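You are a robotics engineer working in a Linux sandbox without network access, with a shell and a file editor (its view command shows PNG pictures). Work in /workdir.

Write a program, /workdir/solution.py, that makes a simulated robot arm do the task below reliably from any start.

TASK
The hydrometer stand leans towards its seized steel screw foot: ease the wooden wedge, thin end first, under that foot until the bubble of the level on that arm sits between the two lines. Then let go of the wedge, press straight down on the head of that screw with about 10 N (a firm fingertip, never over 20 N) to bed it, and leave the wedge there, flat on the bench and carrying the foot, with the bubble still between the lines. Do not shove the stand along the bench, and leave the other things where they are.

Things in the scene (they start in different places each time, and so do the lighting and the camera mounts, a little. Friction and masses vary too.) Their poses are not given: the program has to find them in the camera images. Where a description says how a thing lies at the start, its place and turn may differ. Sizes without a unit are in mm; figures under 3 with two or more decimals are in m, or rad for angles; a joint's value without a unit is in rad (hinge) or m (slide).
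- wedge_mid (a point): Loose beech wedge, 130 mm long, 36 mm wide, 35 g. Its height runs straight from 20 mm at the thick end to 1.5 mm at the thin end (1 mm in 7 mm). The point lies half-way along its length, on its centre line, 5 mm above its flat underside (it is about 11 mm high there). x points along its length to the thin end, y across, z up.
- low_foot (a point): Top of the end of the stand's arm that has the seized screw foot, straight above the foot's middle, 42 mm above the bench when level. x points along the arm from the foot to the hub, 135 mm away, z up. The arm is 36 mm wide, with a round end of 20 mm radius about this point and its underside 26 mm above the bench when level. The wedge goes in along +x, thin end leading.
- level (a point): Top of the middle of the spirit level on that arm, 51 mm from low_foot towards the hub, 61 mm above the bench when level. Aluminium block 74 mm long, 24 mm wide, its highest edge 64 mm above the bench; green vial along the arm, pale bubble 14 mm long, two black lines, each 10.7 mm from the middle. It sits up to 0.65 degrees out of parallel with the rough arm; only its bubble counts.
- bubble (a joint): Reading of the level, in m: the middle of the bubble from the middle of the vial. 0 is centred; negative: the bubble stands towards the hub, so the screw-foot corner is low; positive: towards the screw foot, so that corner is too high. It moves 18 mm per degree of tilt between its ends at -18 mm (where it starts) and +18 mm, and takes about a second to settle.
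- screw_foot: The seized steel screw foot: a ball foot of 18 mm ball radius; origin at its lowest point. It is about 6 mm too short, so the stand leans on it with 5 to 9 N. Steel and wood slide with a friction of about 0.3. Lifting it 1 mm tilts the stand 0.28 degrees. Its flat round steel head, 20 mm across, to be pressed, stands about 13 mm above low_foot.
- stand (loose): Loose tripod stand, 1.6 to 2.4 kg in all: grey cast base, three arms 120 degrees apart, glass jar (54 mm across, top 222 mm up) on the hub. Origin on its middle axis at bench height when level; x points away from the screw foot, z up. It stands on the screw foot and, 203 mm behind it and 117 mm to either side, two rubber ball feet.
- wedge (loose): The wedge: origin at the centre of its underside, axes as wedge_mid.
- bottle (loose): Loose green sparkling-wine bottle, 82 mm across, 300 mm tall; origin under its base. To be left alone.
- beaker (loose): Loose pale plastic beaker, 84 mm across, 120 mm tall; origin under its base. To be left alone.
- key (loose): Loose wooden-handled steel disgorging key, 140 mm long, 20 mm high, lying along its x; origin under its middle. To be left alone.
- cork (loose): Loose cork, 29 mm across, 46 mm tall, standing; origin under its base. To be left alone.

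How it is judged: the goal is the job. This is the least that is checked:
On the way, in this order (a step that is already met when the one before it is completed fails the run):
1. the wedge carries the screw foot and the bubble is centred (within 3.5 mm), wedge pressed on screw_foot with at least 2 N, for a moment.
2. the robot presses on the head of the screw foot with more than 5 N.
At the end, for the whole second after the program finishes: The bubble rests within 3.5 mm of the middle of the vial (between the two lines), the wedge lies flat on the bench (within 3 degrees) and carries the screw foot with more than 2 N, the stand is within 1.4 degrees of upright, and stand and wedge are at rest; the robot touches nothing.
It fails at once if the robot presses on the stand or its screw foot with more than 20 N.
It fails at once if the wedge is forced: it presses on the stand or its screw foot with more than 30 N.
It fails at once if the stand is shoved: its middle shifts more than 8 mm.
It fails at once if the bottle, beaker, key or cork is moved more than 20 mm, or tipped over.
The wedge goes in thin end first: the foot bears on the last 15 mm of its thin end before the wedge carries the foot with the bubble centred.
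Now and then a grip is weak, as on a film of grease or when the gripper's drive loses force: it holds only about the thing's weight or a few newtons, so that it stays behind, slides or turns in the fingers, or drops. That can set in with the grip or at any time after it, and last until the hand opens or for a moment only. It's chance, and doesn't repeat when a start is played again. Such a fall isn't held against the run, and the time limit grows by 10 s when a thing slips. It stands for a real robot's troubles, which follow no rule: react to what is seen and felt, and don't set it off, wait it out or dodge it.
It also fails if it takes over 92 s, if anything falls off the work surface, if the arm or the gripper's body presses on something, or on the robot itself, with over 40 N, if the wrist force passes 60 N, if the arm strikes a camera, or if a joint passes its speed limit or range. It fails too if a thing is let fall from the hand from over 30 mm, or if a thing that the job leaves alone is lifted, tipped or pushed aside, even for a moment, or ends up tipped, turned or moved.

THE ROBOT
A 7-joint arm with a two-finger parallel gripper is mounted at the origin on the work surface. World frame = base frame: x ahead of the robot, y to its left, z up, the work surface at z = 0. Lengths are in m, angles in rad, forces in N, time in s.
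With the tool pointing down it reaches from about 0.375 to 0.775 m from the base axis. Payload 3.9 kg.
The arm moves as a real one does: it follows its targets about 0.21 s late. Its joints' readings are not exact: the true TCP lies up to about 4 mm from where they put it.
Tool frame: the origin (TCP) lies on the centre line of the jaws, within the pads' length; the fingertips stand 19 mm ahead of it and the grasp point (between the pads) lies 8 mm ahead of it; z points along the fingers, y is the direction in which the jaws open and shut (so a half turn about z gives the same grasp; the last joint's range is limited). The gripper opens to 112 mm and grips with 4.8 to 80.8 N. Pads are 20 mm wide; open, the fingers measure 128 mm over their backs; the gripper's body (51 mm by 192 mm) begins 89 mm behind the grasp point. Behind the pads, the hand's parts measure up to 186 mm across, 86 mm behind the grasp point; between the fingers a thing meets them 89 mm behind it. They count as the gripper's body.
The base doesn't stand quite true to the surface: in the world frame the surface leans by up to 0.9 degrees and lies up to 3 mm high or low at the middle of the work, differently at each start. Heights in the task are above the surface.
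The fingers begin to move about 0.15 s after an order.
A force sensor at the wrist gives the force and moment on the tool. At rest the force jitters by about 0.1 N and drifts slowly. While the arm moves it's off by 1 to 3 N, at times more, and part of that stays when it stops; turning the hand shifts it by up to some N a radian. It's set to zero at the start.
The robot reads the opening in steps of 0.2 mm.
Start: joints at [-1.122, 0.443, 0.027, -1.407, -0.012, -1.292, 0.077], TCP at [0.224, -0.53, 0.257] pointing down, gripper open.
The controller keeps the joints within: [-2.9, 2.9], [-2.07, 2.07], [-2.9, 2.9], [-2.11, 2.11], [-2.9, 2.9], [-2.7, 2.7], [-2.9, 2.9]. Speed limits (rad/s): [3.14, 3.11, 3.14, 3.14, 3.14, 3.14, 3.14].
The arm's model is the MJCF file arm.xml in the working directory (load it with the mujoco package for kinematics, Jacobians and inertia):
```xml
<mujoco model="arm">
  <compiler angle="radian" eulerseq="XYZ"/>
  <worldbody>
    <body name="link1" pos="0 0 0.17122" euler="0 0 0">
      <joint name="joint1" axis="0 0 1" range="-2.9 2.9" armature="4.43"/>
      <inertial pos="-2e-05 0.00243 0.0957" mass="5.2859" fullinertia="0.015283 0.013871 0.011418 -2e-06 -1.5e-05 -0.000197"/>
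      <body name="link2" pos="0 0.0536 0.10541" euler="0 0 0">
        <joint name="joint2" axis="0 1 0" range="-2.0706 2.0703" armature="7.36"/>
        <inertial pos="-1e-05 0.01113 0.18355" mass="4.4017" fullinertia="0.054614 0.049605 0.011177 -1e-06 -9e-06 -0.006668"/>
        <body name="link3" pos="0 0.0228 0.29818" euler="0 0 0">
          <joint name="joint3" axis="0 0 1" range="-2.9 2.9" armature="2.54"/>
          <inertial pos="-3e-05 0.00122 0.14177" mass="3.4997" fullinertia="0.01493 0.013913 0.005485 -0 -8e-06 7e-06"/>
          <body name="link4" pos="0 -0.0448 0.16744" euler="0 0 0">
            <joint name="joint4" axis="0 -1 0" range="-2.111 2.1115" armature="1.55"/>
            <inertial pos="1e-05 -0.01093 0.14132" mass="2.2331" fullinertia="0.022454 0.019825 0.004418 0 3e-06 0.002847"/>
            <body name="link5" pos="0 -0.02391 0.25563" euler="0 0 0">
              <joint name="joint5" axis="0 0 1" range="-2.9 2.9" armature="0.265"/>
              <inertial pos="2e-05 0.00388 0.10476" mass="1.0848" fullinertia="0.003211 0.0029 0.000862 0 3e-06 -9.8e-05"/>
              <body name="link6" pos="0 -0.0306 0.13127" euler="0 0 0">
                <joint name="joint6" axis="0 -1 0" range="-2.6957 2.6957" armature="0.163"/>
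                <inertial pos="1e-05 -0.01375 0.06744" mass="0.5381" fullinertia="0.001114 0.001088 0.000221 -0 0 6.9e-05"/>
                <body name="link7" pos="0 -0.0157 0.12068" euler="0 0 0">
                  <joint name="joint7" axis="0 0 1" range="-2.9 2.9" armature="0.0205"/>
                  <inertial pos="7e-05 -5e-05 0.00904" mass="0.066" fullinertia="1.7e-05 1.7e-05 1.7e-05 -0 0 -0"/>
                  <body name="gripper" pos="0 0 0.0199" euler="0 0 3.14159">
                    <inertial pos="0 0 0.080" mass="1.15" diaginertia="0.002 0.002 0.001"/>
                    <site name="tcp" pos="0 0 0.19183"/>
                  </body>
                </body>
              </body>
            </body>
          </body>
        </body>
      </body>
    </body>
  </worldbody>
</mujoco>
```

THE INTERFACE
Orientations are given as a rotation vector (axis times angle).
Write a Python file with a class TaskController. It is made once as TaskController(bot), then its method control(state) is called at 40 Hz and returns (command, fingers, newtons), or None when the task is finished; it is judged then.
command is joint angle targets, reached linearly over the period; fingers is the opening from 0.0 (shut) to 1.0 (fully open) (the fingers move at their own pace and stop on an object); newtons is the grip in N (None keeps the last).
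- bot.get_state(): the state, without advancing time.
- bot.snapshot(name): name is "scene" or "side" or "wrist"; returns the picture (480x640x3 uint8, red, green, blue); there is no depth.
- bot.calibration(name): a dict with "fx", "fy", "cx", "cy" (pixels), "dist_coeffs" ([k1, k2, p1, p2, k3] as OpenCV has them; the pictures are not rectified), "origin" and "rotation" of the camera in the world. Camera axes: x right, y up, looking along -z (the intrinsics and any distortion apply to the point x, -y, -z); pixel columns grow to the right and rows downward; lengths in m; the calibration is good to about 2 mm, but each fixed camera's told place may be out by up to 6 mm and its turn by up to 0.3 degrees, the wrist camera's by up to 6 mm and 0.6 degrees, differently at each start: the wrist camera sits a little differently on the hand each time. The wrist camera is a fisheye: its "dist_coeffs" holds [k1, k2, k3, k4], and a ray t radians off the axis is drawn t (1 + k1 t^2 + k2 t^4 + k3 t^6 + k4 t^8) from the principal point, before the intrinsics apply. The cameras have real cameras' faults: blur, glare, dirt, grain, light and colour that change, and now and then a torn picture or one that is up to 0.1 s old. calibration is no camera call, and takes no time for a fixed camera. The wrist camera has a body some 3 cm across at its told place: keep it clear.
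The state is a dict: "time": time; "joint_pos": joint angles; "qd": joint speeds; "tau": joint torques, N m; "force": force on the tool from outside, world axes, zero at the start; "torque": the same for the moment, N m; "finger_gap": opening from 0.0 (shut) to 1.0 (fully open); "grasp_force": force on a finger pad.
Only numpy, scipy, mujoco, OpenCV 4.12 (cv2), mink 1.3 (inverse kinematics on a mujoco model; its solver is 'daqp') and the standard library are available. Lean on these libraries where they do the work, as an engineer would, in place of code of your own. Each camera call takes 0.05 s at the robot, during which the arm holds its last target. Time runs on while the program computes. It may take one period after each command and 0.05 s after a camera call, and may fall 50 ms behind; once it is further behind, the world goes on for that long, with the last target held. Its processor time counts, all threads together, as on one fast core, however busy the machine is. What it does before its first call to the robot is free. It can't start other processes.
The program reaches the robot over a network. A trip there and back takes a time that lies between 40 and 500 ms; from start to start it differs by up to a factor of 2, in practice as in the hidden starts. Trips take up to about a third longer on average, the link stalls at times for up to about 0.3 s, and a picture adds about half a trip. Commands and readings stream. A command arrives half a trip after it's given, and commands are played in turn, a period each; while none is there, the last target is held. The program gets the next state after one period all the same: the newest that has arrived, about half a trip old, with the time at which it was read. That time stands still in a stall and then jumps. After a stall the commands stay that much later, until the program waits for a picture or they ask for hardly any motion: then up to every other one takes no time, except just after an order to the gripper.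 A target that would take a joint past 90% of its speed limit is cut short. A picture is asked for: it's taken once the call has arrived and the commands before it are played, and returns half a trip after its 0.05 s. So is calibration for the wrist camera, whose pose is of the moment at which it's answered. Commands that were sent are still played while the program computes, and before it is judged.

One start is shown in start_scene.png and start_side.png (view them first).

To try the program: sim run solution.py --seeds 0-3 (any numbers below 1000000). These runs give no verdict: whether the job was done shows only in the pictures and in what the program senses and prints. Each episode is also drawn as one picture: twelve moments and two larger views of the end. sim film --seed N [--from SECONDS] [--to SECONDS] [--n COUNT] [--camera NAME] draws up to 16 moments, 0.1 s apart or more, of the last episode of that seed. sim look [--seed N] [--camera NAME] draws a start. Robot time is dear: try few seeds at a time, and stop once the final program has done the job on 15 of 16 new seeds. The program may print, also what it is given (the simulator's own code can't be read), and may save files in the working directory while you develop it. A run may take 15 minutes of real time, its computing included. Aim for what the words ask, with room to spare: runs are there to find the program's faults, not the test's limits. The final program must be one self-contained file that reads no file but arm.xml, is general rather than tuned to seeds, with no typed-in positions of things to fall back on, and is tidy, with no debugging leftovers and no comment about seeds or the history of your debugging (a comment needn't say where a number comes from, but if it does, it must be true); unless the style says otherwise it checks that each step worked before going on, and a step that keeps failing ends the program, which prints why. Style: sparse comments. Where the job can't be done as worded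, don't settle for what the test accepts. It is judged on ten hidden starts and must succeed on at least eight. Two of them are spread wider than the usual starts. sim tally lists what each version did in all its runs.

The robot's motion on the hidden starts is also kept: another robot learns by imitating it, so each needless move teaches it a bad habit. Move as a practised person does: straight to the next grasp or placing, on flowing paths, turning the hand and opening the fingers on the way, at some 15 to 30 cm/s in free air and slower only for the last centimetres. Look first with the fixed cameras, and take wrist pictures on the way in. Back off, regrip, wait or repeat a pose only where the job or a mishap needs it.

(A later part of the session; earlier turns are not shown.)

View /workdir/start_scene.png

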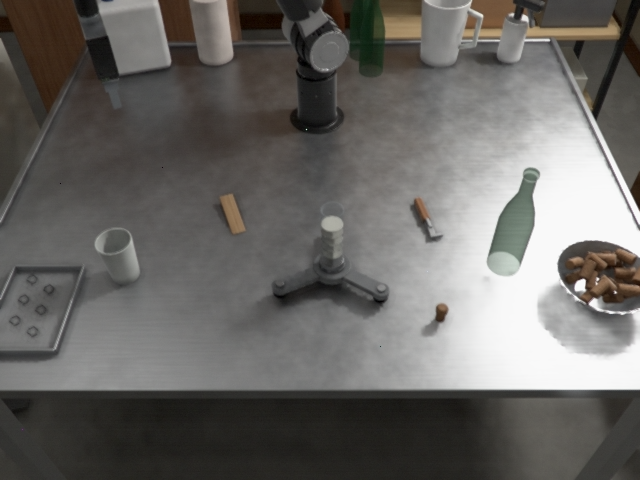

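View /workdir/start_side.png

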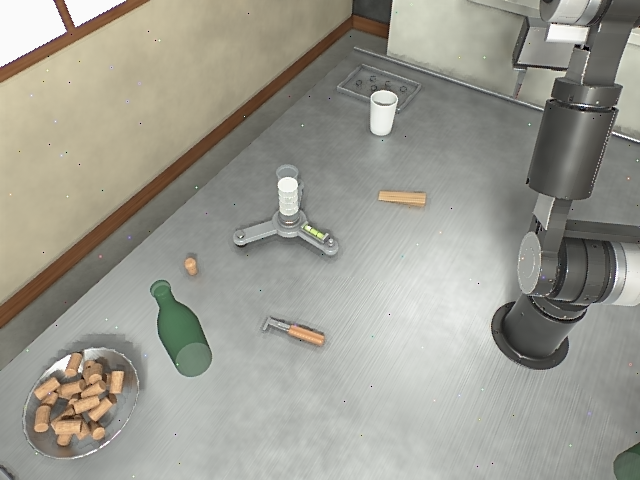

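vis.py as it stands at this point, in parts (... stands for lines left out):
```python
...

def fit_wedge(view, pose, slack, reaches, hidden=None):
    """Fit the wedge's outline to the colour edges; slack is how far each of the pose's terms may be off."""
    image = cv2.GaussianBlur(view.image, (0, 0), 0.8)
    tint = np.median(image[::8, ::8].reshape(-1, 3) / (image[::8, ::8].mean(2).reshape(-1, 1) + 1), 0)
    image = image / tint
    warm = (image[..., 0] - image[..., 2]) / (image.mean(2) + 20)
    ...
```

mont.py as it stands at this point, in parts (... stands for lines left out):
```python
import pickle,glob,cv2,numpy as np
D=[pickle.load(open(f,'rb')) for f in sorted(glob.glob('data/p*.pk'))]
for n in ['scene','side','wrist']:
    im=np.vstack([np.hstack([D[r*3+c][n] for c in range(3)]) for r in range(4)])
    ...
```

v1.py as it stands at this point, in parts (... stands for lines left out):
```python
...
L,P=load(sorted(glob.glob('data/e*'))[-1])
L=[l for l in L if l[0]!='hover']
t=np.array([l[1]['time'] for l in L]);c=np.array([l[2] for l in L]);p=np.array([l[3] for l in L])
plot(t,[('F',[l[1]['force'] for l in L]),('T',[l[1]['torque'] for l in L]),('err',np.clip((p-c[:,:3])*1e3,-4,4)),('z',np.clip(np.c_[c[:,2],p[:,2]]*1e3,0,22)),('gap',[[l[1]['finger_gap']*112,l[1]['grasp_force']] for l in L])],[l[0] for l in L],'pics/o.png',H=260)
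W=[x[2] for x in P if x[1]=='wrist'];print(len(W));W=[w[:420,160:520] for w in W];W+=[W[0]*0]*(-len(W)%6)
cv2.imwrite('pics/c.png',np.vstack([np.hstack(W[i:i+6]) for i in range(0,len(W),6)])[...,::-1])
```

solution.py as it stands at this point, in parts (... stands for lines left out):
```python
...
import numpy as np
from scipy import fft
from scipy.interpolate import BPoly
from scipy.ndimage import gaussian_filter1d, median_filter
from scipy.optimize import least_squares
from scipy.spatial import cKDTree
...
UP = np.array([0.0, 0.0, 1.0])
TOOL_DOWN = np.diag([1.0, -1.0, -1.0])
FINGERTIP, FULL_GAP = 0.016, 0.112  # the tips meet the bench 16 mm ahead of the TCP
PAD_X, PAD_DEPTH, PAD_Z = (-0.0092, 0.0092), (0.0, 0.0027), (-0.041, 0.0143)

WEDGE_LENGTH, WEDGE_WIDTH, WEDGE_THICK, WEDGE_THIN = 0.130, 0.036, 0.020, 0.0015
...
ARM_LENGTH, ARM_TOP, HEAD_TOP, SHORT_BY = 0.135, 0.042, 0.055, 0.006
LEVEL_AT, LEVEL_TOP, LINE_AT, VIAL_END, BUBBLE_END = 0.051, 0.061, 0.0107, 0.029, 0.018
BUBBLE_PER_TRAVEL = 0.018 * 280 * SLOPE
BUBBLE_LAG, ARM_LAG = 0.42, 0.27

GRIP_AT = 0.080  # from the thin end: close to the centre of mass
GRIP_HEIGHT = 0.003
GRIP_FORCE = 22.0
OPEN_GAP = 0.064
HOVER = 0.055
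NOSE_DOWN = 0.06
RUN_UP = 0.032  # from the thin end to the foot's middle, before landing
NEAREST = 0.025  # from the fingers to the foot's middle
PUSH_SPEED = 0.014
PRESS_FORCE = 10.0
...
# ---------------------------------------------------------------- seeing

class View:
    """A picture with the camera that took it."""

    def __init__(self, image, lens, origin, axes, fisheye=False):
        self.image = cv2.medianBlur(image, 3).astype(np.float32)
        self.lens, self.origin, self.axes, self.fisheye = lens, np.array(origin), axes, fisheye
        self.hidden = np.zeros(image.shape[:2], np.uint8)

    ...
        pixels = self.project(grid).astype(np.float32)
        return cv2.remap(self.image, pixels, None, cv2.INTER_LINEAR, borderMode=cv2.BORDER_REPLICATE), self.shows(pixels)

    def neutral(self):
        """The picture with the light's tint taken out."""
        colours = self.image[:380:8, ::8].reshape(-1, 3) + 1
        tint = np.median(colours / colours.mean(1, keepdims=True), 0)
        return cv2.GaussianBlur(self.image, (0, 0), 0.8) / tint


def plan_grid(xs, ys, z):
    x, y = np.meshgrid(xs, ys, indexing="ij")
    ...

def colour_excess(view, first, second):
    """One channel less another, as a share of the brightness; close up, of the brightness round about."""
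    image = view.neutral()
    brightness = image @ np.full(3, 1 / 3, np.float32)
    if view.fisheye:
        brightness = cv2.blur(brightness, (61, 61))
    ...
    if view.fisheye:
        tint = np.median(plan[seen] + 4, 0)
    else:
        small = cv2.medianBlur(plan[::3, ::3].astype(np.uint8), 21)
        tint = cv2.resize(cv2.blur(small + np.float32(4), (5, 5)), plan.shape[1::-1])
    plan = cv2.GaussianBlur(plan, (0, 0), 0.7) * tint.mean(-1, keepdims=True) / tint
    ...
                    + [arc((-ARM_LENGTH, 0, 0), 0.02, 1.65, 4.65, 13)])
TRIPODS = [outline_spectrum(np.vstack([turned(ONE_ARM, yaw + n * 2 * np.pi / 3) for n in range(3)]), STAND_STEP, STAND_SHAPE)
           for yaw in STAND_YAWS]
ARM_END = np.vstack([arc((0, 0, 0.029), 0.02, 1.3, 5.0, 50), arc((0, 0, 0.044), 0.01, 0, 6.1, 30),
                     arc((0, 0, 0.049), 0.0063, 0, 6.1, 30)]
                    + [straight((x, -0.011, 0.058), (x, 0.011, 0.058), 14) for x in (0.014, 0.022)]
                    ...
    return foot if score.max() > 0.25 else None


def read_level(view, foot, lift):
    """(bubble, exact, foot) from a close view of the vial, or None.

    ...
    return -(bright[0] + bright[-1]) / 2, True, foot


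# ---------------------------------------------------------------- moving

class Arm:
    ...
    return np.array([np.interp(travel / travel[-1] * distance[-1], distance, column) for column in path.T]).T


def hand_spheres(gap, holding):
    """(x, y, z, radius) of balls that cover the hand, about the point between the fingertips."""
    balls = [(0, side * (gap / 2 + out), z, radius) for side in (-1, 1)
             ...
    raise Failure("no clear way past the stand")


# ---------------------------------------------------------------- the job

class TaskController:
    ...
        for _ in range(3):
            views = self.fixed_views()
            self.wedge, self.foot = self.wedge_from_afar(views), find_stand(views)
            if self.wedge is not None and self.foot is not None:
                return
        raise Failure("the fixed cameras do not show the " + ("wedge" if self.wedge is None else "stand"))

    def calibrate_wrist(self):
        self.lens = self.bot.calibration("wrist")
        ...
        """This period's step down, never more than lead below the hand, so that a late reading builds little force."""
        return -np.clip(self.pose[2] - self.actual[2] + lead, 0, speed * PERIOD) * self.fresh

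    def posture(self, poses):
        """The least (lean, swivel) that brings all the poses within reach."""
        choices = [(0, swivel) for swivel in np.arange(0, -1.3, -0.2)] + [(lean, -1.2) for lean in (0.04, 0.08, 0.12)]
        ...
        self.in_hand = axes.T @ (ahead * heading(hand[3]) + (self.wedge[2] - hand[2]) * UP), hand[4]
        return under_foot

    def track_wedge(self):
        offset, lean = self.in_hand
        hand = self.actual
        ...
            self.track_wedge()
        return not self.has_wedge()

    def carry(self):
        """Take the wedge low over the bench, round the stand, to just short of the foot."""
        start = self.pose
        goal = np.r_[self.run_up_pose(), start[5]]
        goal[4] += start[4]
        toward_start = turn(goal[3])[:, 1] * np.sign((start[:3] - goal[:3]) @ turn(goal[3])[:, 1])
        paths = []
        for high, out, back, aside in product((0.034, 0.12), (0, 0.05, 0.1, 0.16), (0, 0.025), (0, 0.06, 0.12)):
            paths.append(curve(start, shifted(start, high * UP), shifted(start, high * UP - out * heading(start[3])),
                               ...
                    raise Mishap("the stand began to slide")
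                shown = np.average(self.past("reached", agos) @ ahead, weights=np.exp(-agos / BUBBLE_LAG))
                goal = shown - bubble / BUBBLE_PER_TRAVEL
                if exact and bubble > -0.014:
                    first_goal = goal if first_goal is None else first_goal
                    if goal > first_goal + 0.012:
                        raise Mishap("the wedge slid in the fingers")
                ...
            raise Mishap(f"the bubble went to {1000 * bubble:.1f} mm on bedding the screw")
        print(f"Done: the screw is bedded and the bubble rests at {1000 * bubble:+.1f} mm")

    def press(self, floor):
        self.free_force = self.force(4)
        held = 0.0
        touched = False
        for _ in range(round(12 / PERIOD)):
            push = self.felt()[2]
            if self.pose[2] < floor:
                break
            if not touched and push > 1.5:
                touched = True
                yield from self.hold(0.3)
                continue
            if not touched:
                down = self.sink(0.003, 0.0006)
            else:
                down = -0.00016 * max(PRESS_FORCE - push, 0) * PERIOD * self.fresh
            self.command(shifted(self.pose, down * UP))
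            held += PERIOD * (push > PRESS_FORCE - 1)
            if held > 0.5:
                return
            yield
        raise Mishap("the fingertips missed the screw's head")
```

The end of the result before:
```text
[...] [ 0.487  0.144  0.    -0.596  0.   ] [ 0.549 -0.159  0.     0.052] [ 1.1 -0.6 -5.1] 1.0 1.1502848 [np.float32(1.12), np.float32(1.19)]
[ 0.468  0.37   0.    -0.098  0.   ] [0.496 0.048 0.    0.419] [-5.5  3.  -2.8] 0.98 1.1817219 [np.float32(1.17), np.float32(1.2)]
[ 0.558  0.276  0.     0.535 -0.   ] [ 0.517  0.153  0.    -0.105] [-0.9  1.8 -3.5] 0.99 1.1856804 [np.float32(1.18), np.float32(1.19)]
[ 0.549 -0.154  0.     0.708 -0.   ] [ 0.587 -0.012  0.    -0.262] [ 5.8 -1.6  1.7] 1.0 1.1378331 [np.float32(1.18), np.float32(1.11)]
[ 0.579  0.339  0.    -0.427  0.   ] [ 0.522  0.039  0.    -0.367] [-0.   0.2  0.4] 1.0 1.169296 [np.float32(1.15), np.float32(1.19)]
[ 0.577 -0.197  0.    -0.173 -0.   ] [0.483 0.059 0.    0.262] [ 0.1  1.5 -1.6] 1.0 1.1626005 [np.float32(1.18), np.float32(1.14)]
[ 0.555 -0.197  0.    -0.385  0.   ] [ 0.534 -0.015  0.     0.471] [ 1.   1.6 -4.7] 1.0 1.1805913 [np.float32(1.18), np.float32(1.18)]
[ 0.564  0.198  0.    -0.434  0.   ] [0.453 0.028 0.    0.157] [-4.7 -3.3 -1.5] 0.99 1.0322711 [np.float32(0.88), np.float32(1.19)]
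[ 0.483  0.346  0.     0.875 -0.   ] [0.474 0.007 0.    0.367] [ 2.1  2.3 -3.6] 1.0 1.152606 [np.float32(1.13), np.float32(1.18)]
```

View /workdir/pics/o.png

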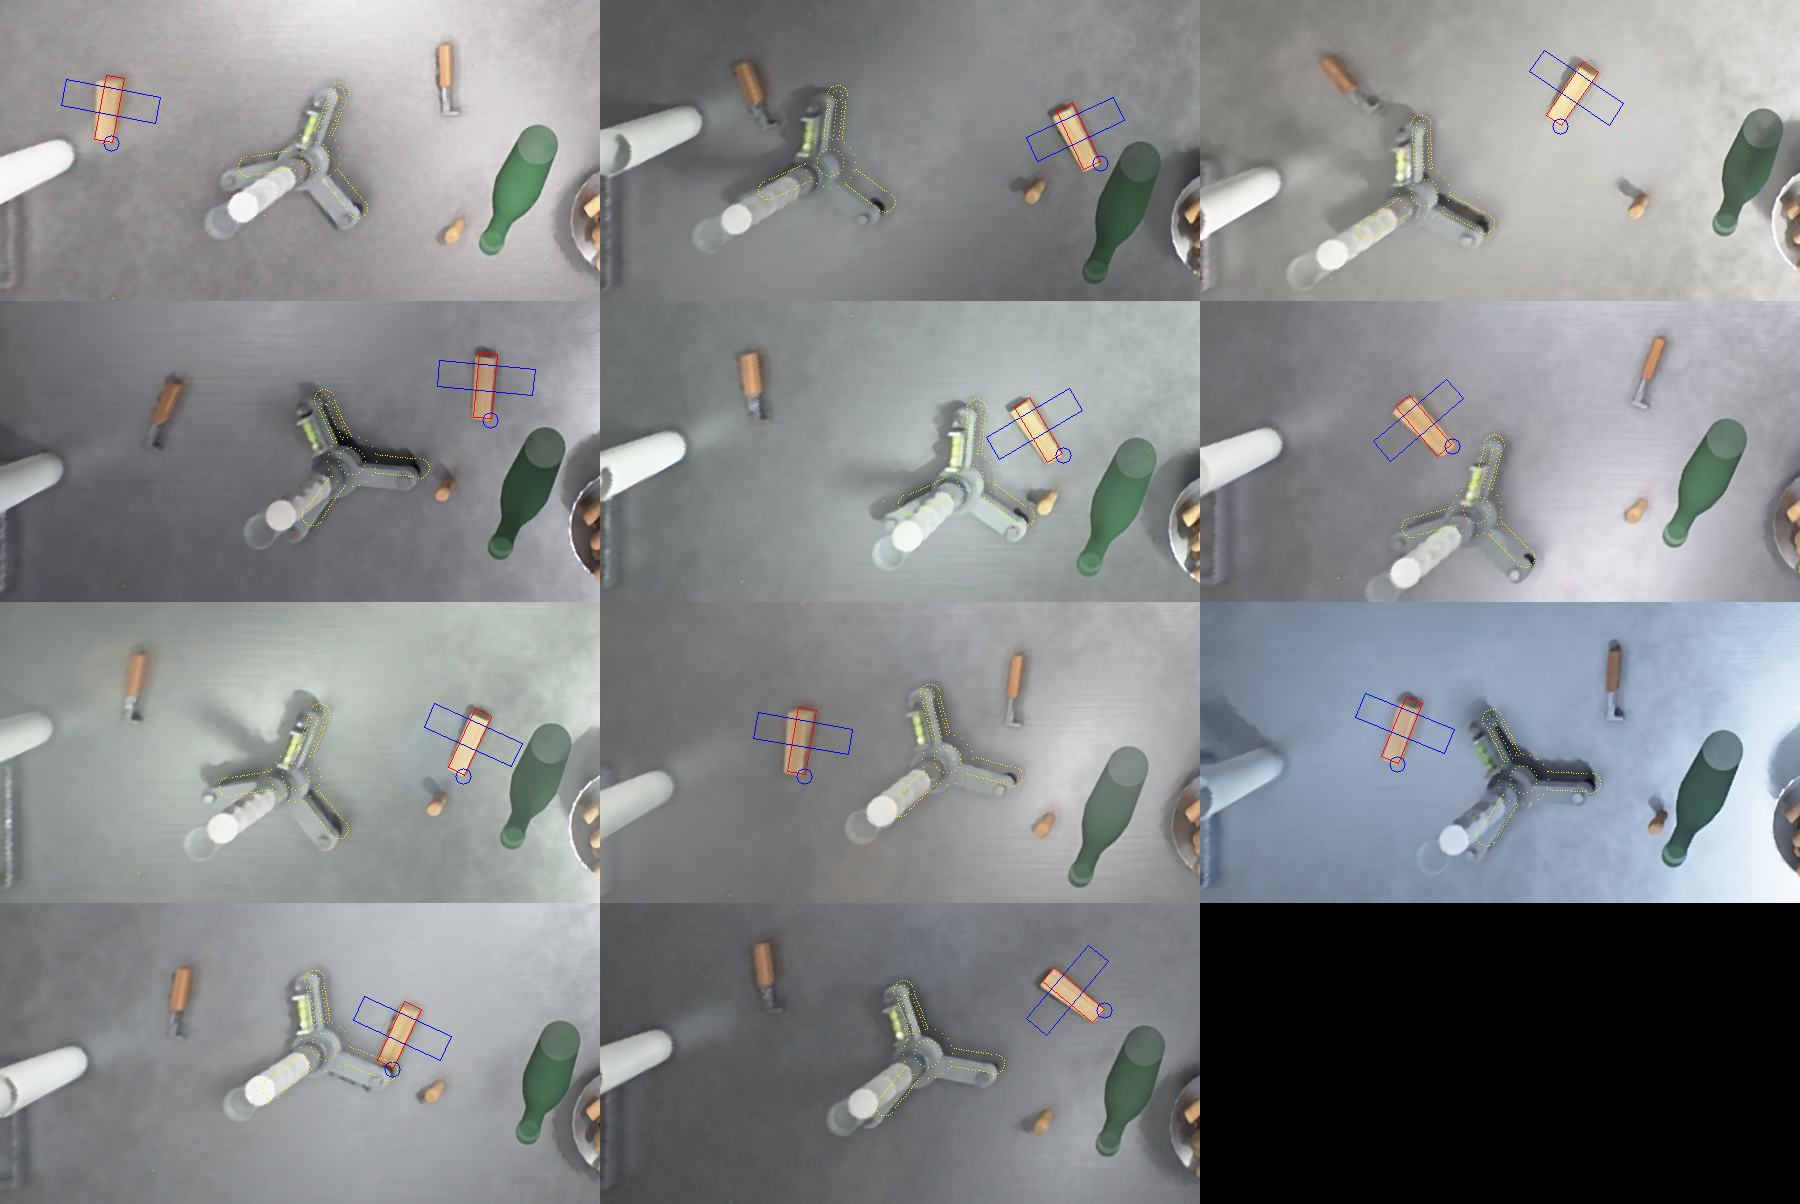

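```bash
cd /workdir; cp solution.py v_a.py; python - <<'E'
s=open('solution.py').read()
def rep(a,b):
    global s
    assert s.count(a)==1,a
    s=s.replace(a,b)
def between(a,b,new):
    global s
    i=s.index(a);j=s.index(b,i);s=s[:i]+new+s[j:]

rep('''    def neutral(self):
        """The picture with the light's tint taken out."""
        colours = self.image[:380:8, ::8].reshape(-1, 3) + 1
        tint = np.median(colours / colours.mean(1, keepdims=True), 0)
        return cv2.GaussianBlur(self.image, (0, 0), 0.8) / tint

''','')
rep('''        self.image = cv2.medianBlur(image, 3).astype(np.float32)
''','''        colours = image[:360:8, ::8].reshape(-1, 3) + np.float32(1)
        tint = np.median(colours / colours.mean(1, keepdims=True), 0)
        self.image = cv2.medianBlur(image, 3) / tint
''')
rep('"""A picture with the camera that took it."""','"""A picture, with the light\'s tint taken out, and the camera that took it."""')
rep("    image = view.neutral()\n","    image = cv2.GaussianBlur(view.image, (0, 0), 0.8)\n")
rep("plan[::3, ::3].astype(np.uint8)","cv2.convertScaleAbs(plan[::3, ::3], alpha=0.8)")

between("def read_level(","# ---------------------------------------------------------------- moving",'''def find_vial(view, middle, yaw, xs):
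    """The vial's centre line, as a point and a yaw, near the given one; or None."""
    ys = np.arange(-0.02, 0.02, 0.0005)
    plan, seen = view.plan(plan_grid(xs, ys, 0) @ turn(yaw).T + middle)
    green = cv2.GaussianBlur(plan @ np.float32([-0.55, 1, -0.45]), (3, 7), 0)
    green = (green - np.median(green, 1, keepdims=True)) * seen
    peak = green.max(1, keepdims=True)
    vial = (green > 0.35 * peak) & (peak > max(0.12 * peak.max(), 3))
    first, last = vial.argmax(1), len(ys) - 1 - vial[:, ::-1].argmax(1)
    rows = np.flatnonzero((vial.sum(1) > 19) & (last - first < 32) & (np.abs(xs) < VIAL_END + 0.005))
    if len(rows) < 50:
        return None
    centres = (ys[first[rows]] + ys[last[rows]]) / 2
    skew = np.cov(xs[rows], centres, bias=True)[0, 1] / (xs[rows].var() + 2e-5)
    return middle + np.median(centres - skew * xs[rows]) * turn(yaw)[:, 1], yaw + skew


def read_level(view, foot, lift):
    """(bubble, exact, foot) from a close view of the vial, or None.

    If not exact, the bubble is out of sight towards the hub and stands at that reading or below it.
    """
    xs = np.arange(-0.045, 0.045, 0.00025)
    height = LEVEL_TOP - 0.002 + 0.75 * (lift - SHORT_BY)
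    line = find_vial(view, foot[:3] + LEVEL_AT * heading(foot[3]) + height * UP, foot[3], xs)
    if line is None:
        return None
    middle, yaw = line
    plan, seen = view.plan(plan_grid(xs, np.linspace(-0.0055, 0.0055, 23), 0) @ turn(yaw).T + middle)
    seen = seen.all(1)

    shade = gaussian_filter1d(plan[:, [1, 2, 3, 4, -5, -4, -3, -2], 1].mean(1), 1)
    dark = np.clip(1 - shade / (median_filter(shade, 29) + 1), 0, None) * seen
    colour = gaussian_filter1d(plan[..., 1] - plan[..., 2], 1, axis=0)
    flanks = np.maximum(*(median_filter(strip.mean(1), 25) for strip in (colour[:, :3], colour[:, -3:])))
    tinted = ramp(flanks / flanks[seen].max(), 0.08, 0.25)
    trials = np.arange(-0.007, 0.007, 0.000125)

    def along(profile, offset):
        return np.interp(trials + offset, xs, profile)

    lines = along(np.sqrt(dark), -LINE_AT) + along(gaussian_filter1d(np.sqrt(dark), 2), LINE_AT)
    centre = trials[np.argmax(lines + 0.3 * (along(tinted, 0.002 - VIAL_END) - along(tinted, -0.002 - VIAL_END)))]
    centres = []
    for offset in (-LINE_AT, LINE_AT):
        near = dark * (np.abs(xs - centre - offset) < 0.0015)
        if near.max() > 0.08:
            centres.append(np.average(xs, weights=np.clip(near - near.max() / 2, 0, None)) - offset)
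    if not centres:
        return None
    centre = np.mean(centres)
    foot = np.r_[(middle + (centre - LEVEL_AT) * heading(yaw))[:2], foot[2], yaw]

    # The bubble takes the colour out of the vial's crest but not its flanks; a smudge dims both.
    inside = seen & (np.abs(xs - centre) < VIAL_END - 0.002)
    place = xs[inside] - centre
    crest = median_filter((colour[:, 9:16].mean(1) / np.maximum(flanks, 2))[inside], 15, mode="nearest")
    usual = np.percentile(crest, 70)
    pale = crest < (usual + max(crest.min(), 0)) / 2
    runs, count = label(pale & (crest.min() < 0.55 * usual))
    if count == 0:
        return max(-BUBBLE_HALF - place[-1] + 0.001, -BUBBLE_END), False, foot
    run = place[runs == 1 + np.bincount(runs)[1:].argmax()]
    if run[-1] == place[-1]:
        return -(run[0] + BUBBLE_HALF), True, foot
    if not 0.008 < run[-1] - run[0] < 0.016:
        return None
    return -(run[0] + run[-1]) / 2, True, foot


def upright(centre, radius, top):
    """Points over the side of a standing cylinder."""
    ring = arc((*centre[:2], 0), radius, 0, 6.1, int(radius / 0.0015))[:, :3]
    return np.vstack([ring + z * UP for z in np.arange(top, 0, -0.012)])


def find_bystanders(views, wedge):
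    """Points on the things to be left alone: the wooden ones, the bottle and the beaker."""
    points = [np.empty((0, 3))]
    for z in (0.015, 0.04):
        grid = bench_grid(0.005, z)
        wood = grid[np.minimum(*(np.multiply(*woodiness(view, grid)) for view in views)) > 0.5]
        local = np.abs((wood - wedge[:3]) @ turn(wedge[3]))
        points.append(wood[(local[:, 0] > WEDGE_LENGTH / 2 + 0.025) | (local[:, 1] > WEDGE_WIDTH / 2 + 0.03)])

    green = 0
    for view, z in product(views, (0.02, 0.1, 0.2)):
        plan, seen = view.plan(bench_grid(0.005, z))
        share = (plan[..., 1] - np.maximum(plan[..., 0], plan[..., 2])) / (plan[..., 1] + 10)
        green = green + cv2.GaussianBlur(ramp(share, 0.03, 0.08) * seen, (0, 0), 5) / 6
    if green.max() > 0.45:
        centre = grid[np.unravel_index(green.argmax(), green.shape)]
        points += [upright(centre, 0.041, 0.22), upright(centre, 0.02, 0.3)]

    grid = bench_grid(STAND_STEP, 0.12)
    rows, cols = grid.shape[:2]
    scores = [fft.ifft2(fft.fft2(edge_field(view, grid, 0.7), STAND_SHAPE) * BEAKER_RIM).real[None, :rows, :cols] for view in views]
    _, cells, score = joint_peak(scores, 2)
    if score > 0.6:
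        points.append(upright(np.mean([grid[cell] for cell in cells], 0), 0.042, 0.12))
    return np.vstack(points)


''')
rep("import gaussian_filter1d, median_filter","import gaussian_filter1d, label, median_filter")
rep("BUBBLE_LAG, ARM_LAG = 0.42, 0.27","BUBBLE_HALF = 0.0058  # of the part that shows\nBUBBLE_LAG, ARM_LAG = 0.48, 0.27")
rep("ARM_END = np.vstack","BEAKER_RIM = outline_spectrum(arc((0, 0, 0), 0.042, 0, 6.2, 80), STAND_STEP, STAND_SHAPE)\nARM_END = np.vstack")
rep("NEAREST = 0.025","NEAREST = 0.032")
rep("GRIP_AT = 0.080  # from the thin end: close to the centre of mass\n","""GRIP_AT = 0.080  # from the thin end: close to the centre of mass
GRIPS = [(GRIP_AT, lean) for lean in (0, 0.05, 0.1, -0.1)] + [(0.092, 0), (0.092, -0.1), (0.092, -0.22), (0.07, 0), (0.07, 0.12)]
""")

between("def hand_spheres(","# ---------------------------------------------------------------- the job",'''def hand_spheres(gap, wedge_ahead=None):
    """(x, y, z, radius) of balls that cover the hand and the wedge in it, about the point between the fingertips."""
    balls = [(0, side * (gap / 2 + out), z, radius) for side in (-1, 1)
             for out, z, radius in ((0.003, 0.008, 0.011), (0.004, 0.028, 0.012), (0.006, 0.05, 0.014), (0.012, 0.078, 0.02))]
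    balls += [(x, y, z, 0.02) for x in (-0.011, 0.011) for y in np.linspace(-0.08, 0.08, 7) for z in (0.112, 0.14, 0.168)]
    balls.append((0.083, 0.017, 0.189, 0.022))
    if wedge_ahead is not None:
        balls += [(wedge_ahead - x, y, 0.005, 0.011) for x in np.linspace(0.009, WEDGE_LENGTH - 0.009, 8) for y in (-0.009, 0.009)]
    return np.array(balls)


def stand_points(foot):
    """Points over the stand's outside."""
    parts = [upright((0, 0), 0.027, 0.222), upright((0, 0), 0.05, 0.05)]
    for n in range(3):
        parts += [turned(ONE_ARM, n * 2 * np.pi / 3)[:, :3] + z * UP for z in (0.022, 0.032, ARM_TOP)]
        parts.append(upright(-ARM_LENGTH * heading(n * 2 * np.pi / 3), 0.012, HEAD_TOP))
    parts.append(box(np.linspace(-0.121, -0.047, 10), (-0.012, 0, 0.012), [0.064]))
    return (np.vstack(parts) + [ARM_LENGTH, 0, 0]) @ turn(foot[3]).T + foot[:3]


def clearances(poses, balls, obstacles):
    centres = np.array([balls[:, :3] @ turn(pose[3], pose[4]).T + pose[:3] for pose in poses])
    return (obstacles.query(centres, distance_upper_bound=0.06)[0] - balls[:, 3]).min(1)


def clear_path(candidates, balls, obstacles, margin):
    """The shortest path that keeps the margin, or as much of it as its ends do; failing that, the roomiest."""
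    best, most = None, 0.002
    for path in sorted(candidates, key=lambda path: lengths(path)[-1]):
        room = clearances(path[np.linspace(0, len(path) - 1, 30).astype(int)], balls, obstacles)
        ends = np.interp(np.arange(30), [0, 6, 23, 29], np.minimum([room[0], room[0] + 0.004, room[-1] + 0.004, room[-1]], margin))
        if np.all(room > np.minimum(ends, margin) - 0.001):
            return path
        if room.min() > most:
            best, most = path, room.min()
    if best is None:
        raise Failure("there is no clear way past the things on the bench")
    return best


''')
rep('''            if self.wedge is not None and self.foot is not None:
                return
''','''            if self.wedge is not None and self.foot is not None:
                self.bystanders = find_bystanders(views, self.wedge)
                return
''')

between("    def posture(","    def track_wedge(",'''    def obstacles(self):
        return cKDTree(np.vstack([stand_points(self.foot), self.bystanders]))

    def is_under_foot(self):
        beside = (self.foot[:3] - self.wedge[:3]) @ turn(self.wedge[3])[:, 1]
        return -0.009 < self.depth() < 0.09 and abs(beside) < 0.014 and abs(wrap(self.wedge[3] - self.foot[3])) < 0.5

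    def grip_pose(self, grip_at, lean, swivel=0.0):
        point = self.wedge[:3] + (WEDGE_LENGTH / 2 - grip_at) * heading(self.wedge[3]) + (GRIP_HEIGHT + 0.01 * abs(lean)) * UP
        bearing = np.arctan2(point[1], point[0])
        return np.r_[point, bearing + wrap(self.wedge[3] - bearing), lean, swivel]

    def carry_path(self, start, grip_at):
        """Low over the bench and round the stand, to where the wedge's nose hangs just short of the foot."""
        ahead, left = turn(self.foot[3]).T[:2]
        point = self.foot[:3] - (grip_at + RUN_UP) * ahead + (GRIP_HEIGHT + grip_at * NOSE_DOWN + 0.008) * UP
        goal = np.r_[point, self.foot[3], start[4] + NOSE_DOWN, start[5]]
        beside = left * np.sign((start[:3] - point) @ left)
        backward = -heading(start[3])
        paths = []
        for high, draw, out, back, aside in product((0.034, 0.12), (0, 0.06), (0, 0.05, 0.1, 0.16), (0, 0.025), (0, 0.06, 0.12)):
            path = curve(start, shifted(start, draw * backward + (0.012 if draw else high) * UP),
                         shifted(start, high * UP + (draw + out) * backward),
                         shifted(goal, (high - 0.012) * UP - back * ahead + aside * beside),
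                         shifted(goal, (high - 0.022) * UP + 0.3 * aside * beside), goal)
            radius = np.hypot(path[:, 0], path[:, 1])
            if radius.min() > min(radius[0] - 0.01, radius[-1] - 0.01, 0.35):
                paths.append(path)
        return clear_path(paths, hand_spheres(WEDGE_WIDTH, grip_at), self.obstacles(), 0.02)

    def choose_grip(self):
        """(place along the wedge, lean, swivel): the plainest grip that has room and keeps the whole job within reach."""
        under_foot, obstacles = self.is_under_foot(), self.obstacles()
        grips = [(np.clip(self.depth() + 0.05, GRIP_AT, 0.115), lean) for lean in (0, 0.06, 0.12)] if under_foot else GRIPS

        def room(grip):
            pose = self.grip_pose(*grip)
            return min(clearances([pose, shifted(pose, HOVER * UP)], hand_spheres(OPEN_GAP), obstacles).min(), 0.018)

        for grip_at, lean in sorted(grips, key=room, reverse=True):
            poses = [self.grip_pose(grip_at, lean)]
            if not under_foot:
                path = self.carry_path(poses[0], grip_at)
                poses = [path[np.hypot(path[:, 0], path[:, 1]).argmin()], path[-1], poses[0]]
            for swivel in np.arange(0, -1.3, -0.2):
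                if all(self.arm.reaches(np.r_[pose[:5], swivel]) for pose in poses):
                    return grip_at, lean, swivel
        raise Failure("the wedge or the foot is out of reach")

    def hover_over(self, grip):
        start, goal = self.pose, shifted(grip, HOVER * UP - 0.012 * heading(grip[3]))
        rise, fall = max(goal[2] - start[2], 0), max(start[2] - goal[2], 0)
        inward = -heading(np.arctan2(self.foot[1], self.foot[0]))
        paths = [curve(start, shifted(start, (rise > 0) * (rise + high) * UP), shifted((start + goal) / 2, high * UP + back * inward),
                       shifted(goal, (high + 0.3 * fall) * UP + back * inward / 2), goal)
                 for high, back in product((0, 0.05, 0.12, 0.25), (0, 0.06))]
        self.gap = OPEN_GAP
        yield from self.follow(clear_path(paths, hand_spheres(OPEN_GAP), self.obstacles(), 0.03), 0.28)
        yield from self.settle()

    def take_wedge(self):
        """Grip the wedge by its sides; returns whether it lies under the foot already."""
        for _ in range(4):
            yield from self.hover_over(self.grip_pose(*self.choose_grip()))
            seen = self.wedge_from_above()
            if seen is None:
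                self.wedge = self.wedge_from_afar(self.fixed_views())
                if self.wedge is None:
                    raise Failure("the wedge is nowhere to be seen")
                continue
            near = np.linalg.norm(seen[:2] - self.wedge[:2]) < 0.04 and abs(wrap(seen[3] - self.wedge[3])) < 0.35
            self.wedge = seen
            if near:
                break
        else:
            raise Failure("the wrist camera cannot make out the wedge")
        under_foot = self.is_under_foot()
        if under_foot:
            self.wedge[2] = self.foot[2]
        else:
            self.foot[2] = self.wedge[2]
        self.grip_at, lean, swivel = self.choose_grip()
        goal = self.grip_pose(self.grip_at, lean, min(swivel, self.pose[5]))
        if clearances([goal], hand_spheres(OPEN_GAP), self.obstacles())[0] < 0.008:
            self.gap = WEDGE_WIDTH + 0.012
            if clearances([goal], hand_spheres(self.gap), self.obstacles())[0] < -0.004:
                raise Failure("there is no room for the hand at the wedge")
        self.free_force = self.force(4)
        yield from self.follow(curve(self.pose, shifted(goal, 0.03 * UP - 0.006 * heading(goal[3])), goal), 0.09)
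        yield from self.settle(0.003)
        self.gap, self.grip_force = 0.0, GRIP_FORCE
        closed_for = 0
        for _ in range(60):
            yield
            closed_for = closed_for + self.fresh if self.has_wedge() else 0
            if closed_for > 4:
                break
        else:
            raise Mishap("the fingers missed the wedge")
        hand = self.actual
        level = (self.wedge[:3] - hand[:3]) @ turn(hand[3]) * [1, 0, 1]
        self.in_hand = level @ turn(0, hand[4]), hand[4]
        return under_foot

''')
between("    def carry(self)","    def aim(",'''    def carry(self):
        arrived = yield from self.follow(self.carry_path(self.pose, self.grip_at), 0.2, self.lost_wedge)
        yield from self.settle()
        if not arrived or self.lost_wedge():
            raise Mishap("the wedge slipped out of the fingers")

''')
rep('''                if exact and bubble > -0.014:
''','''                if self.depth() > 0.038 and bubble < -0.0165:
                    raise Mishap("the wedge slid in the fingers")
                if exact and bubble > -0.014:
''')
between("    def press(",'        raise Mishap("the fingertips missed','''    def press(self, floor):
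        self.free_force = self.force(4)
        give = np.sum(self.pose[:2] ** 2) / SHOULDER_STIFFNESS
        touched_for, firm_for = 0.0, 0.0
        for _ in range(round(10 / PERIOD)):
            push = self.felt()[2]
            if self.pose[2] < floor:
                break
            touched_for += PERIOD * (touched_for > 0 or push > 1.5)
            firm_for += PERIOD * (push > PRESS_FORCE - 1)
            if firm_for > 0.5:
                return
            if not touched_for:
                self.command(shifted(self.pose, self.sink(0.004, 0.9 * PRESS_FORCE * give) * UP))
            elif touched_for > 0.35 and push < PRESS_FORCE - 1:
                self.command(shifted(self.pose, -2.5 * give * (PRESS_FORCE - push) * PERIOD * self.fresh * UP))
            yield
''')
rep("PAD_X, PAD_DEPTH","SHOULDER_STIFFNESS = 3300.0  # N m / rad\nPAD_X, PAD_DEPTH")
open('solution.py','w').write(s)
E
cat > t5.py <<'E'
import pickle,glob,time,sys
from solution import *
np.set_printoptions(precision=3,suppress=True,linewidth=150)
D=[pickle.load(open(f,'rb')) for f in sorted(glob.glob('data/p*.pk'))]
def V(d,n): c=d[n+'_c']; return View(d[n],c,c['origin'],Rotation.from_rotvec(c['rotation']).as_matrix(),n=='wrist')
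o=[]
for d in D:
    vs=[V(d,'scene'),V(d,'side')];c=TaskController(None);c.take_in(d['st']);c.pose=c.actual.copy()
    t=time.process_time();c.wedge=w=c.wedge_from_afar(vs);c.foot=find_stand(vs);t1=time.process_time();c.bystanders=B=find_bystanders(vs,w);t2=time.process_time()
    g=c.choose_grip();t3=time.process_time();gp=c.grip_pose(*g);path=c.carry_path(gp,g[0])
    print(w[[0,1,3]],np.round(g,3),'room',clearances([gp],hand_spheres(OPEN_GAP),c.obstacles()),'carry',clearances(path,hand_spheres(.036,g[0]),c.obstacles()).min().round(3),'z',path[:,2].max().round(3),np.round([t1-t,t2-t1,t3-t2],2))
    im=vs[0].plan(plan_grid(np.arange(.25,.9,.0027),np.arange(-.62,.62,.0027),.0))[0].clip(0,255).astype('u1')
    px=lambda P:np.c_[(P[:,1]+.62)/.0027,(P[:,0]-.25)/.0027].round().astype('i4')
    for p in path[::17]: cv2.polylines(im,[cv2.convexHull(px(box((g[0]-.13,g[0]),(-.018,.018),[0])@turn(p[3]).T+p[:3]))],True,(255,0,0))
    for q in px(c.obstacles().data): cv2.circle(im,tuple(q.tolist()),0,(0,255,255))
    o.append(im)
o+=[o[0]*0]*(-len(o)%4)
cv2.imwrite('pics/o.png',np.vstack([np.hstack(o[i:i+4]) for i in range(0,len(o),4)])[...,::-1])
E
python t5.py
```

View /workdir/pics/o.png

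```text
[ 0.559 -0.221 -0.348] [0.08 0.   0.  ] room [inf] carry 0.011 z 0.034 [0.35 0.06 0.06]
[ 0.489 -0.33  -0.656] [0.07 0.12 0.  ] room [0.005] carry 0.013 z 0.031 [0.3  0.05 0.13]
[0.545 0.276 0.284] [ 0.08  0.   -0.8 ] room [0.041] carry 0.011 z 0.103 [0.28 0.04 0.07]
[ 0.509 -0.315  0.126] [0.08 0.   0.  ] room [inf] carry 0.011 z 0.034 [0.26 0.04 0.02]
[0.586 0.27  0.016] [0.08 0.   0.  ] room [inf] carry 0.011 z 0.034 [0.27 0.04 0.03]
[ 0.441 -0.242  0.692] [ 0.08  0.   -0.4 ] room [inf] carry 0.011 z 0.034 [0.29 0.05 0.03]
[ 0.401 -0.298 -0.26 ] [ 0.08  0.   -0.4 ] room [inf] carry 0.011 z 0.034 [0.31 0.05 0.04]
[ 0.527  0.202 -0.48 ] [ 0.08  0.   -0.4 ] room [0.033] carry 0.011 z 0.034 [0.29 0.05 0.05]
[ 0.413  0.213 -0.501] [ 0.08  0.   -0.2 ] room [inf] carry 0.011 z 0.034 [0.28 0.05 0.02]
[ 0.453 -0.236  0.016] [ 0.08  0.   -0.6 ] room [inf] carry 0.011 z 0.034 [0.27 0.05 0.02]
[ 0.52  -0.32  -0.809] [ 0.08  0.   -0.4 ] room [inf] carry 0.011 z 0.031 [0.28 0.05 0.06]
[ 0.48   0.186 -0.002] [ 0.08  0.   -0.6 ] room [inf] carry 0.011 z 0.034 [0.29 0.05 0.03]
[ 0.517 -0.382 -0.187] [ 0.08  0.   -0.4 ] room [inf] carry 0.011 z 0.103 [0.28 0.05 0.07]
[0.571 0.356 0.433] [ 0.08  0.   -0.6 ] room [0.024] carry 0.011 z 0.031 [0.29 0.05 0.07]
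[ 0.487  0.144 -0.596] [ 0.08  0.   -0.2 ] room [inf] carry 0.011 z 0.034 [0.28 0.05 0.03]
[ 0.468  0.37  -0.098] [ 0.08  0.   -0.4 ] room [inf] carry 0.011 z 0.103 [0.27 0.05 0.06]
[0.558 0.276 0.535] [0.08 0.   0.  ] room [0.04] carry 0.011 z 0.031 [0.28 0.05 0.06]
[ 0.549 -0.154  0.708] [0.08 0.   0.  ] room [inf] carry 0.011 z 0.031 [0.29 0.05 0.08]
[ 0.579  0.339 -0.427] [0.08 0.   0.  ] room [0.021] carry 0.011 z 0.034 [0.27 0.04 0.03]
[ 0.577 -0.197 -0.174] [ 0.08  0.   -0.6 ] room [inf] carry 0.011 z 0.034 [0.28 0.05 0.05]
[ 0.555 -0.197 -0.385] [0.08 0.   0.  ] room [inf] carry 0.011 z 0.034 [0.29 0.05 0.03]
[ 0.563  0.198 -0.434] [ 0.08  0.   -1.  ] room [inf] carry -0.005 z 0.103 [0.3  0.05 0.07]
[0.483 0.346 0.876] [ 0.08  0.   -0.6 ] room [inf] carry 0.011 z 0.103 [0.29 0.05 0.09]
```

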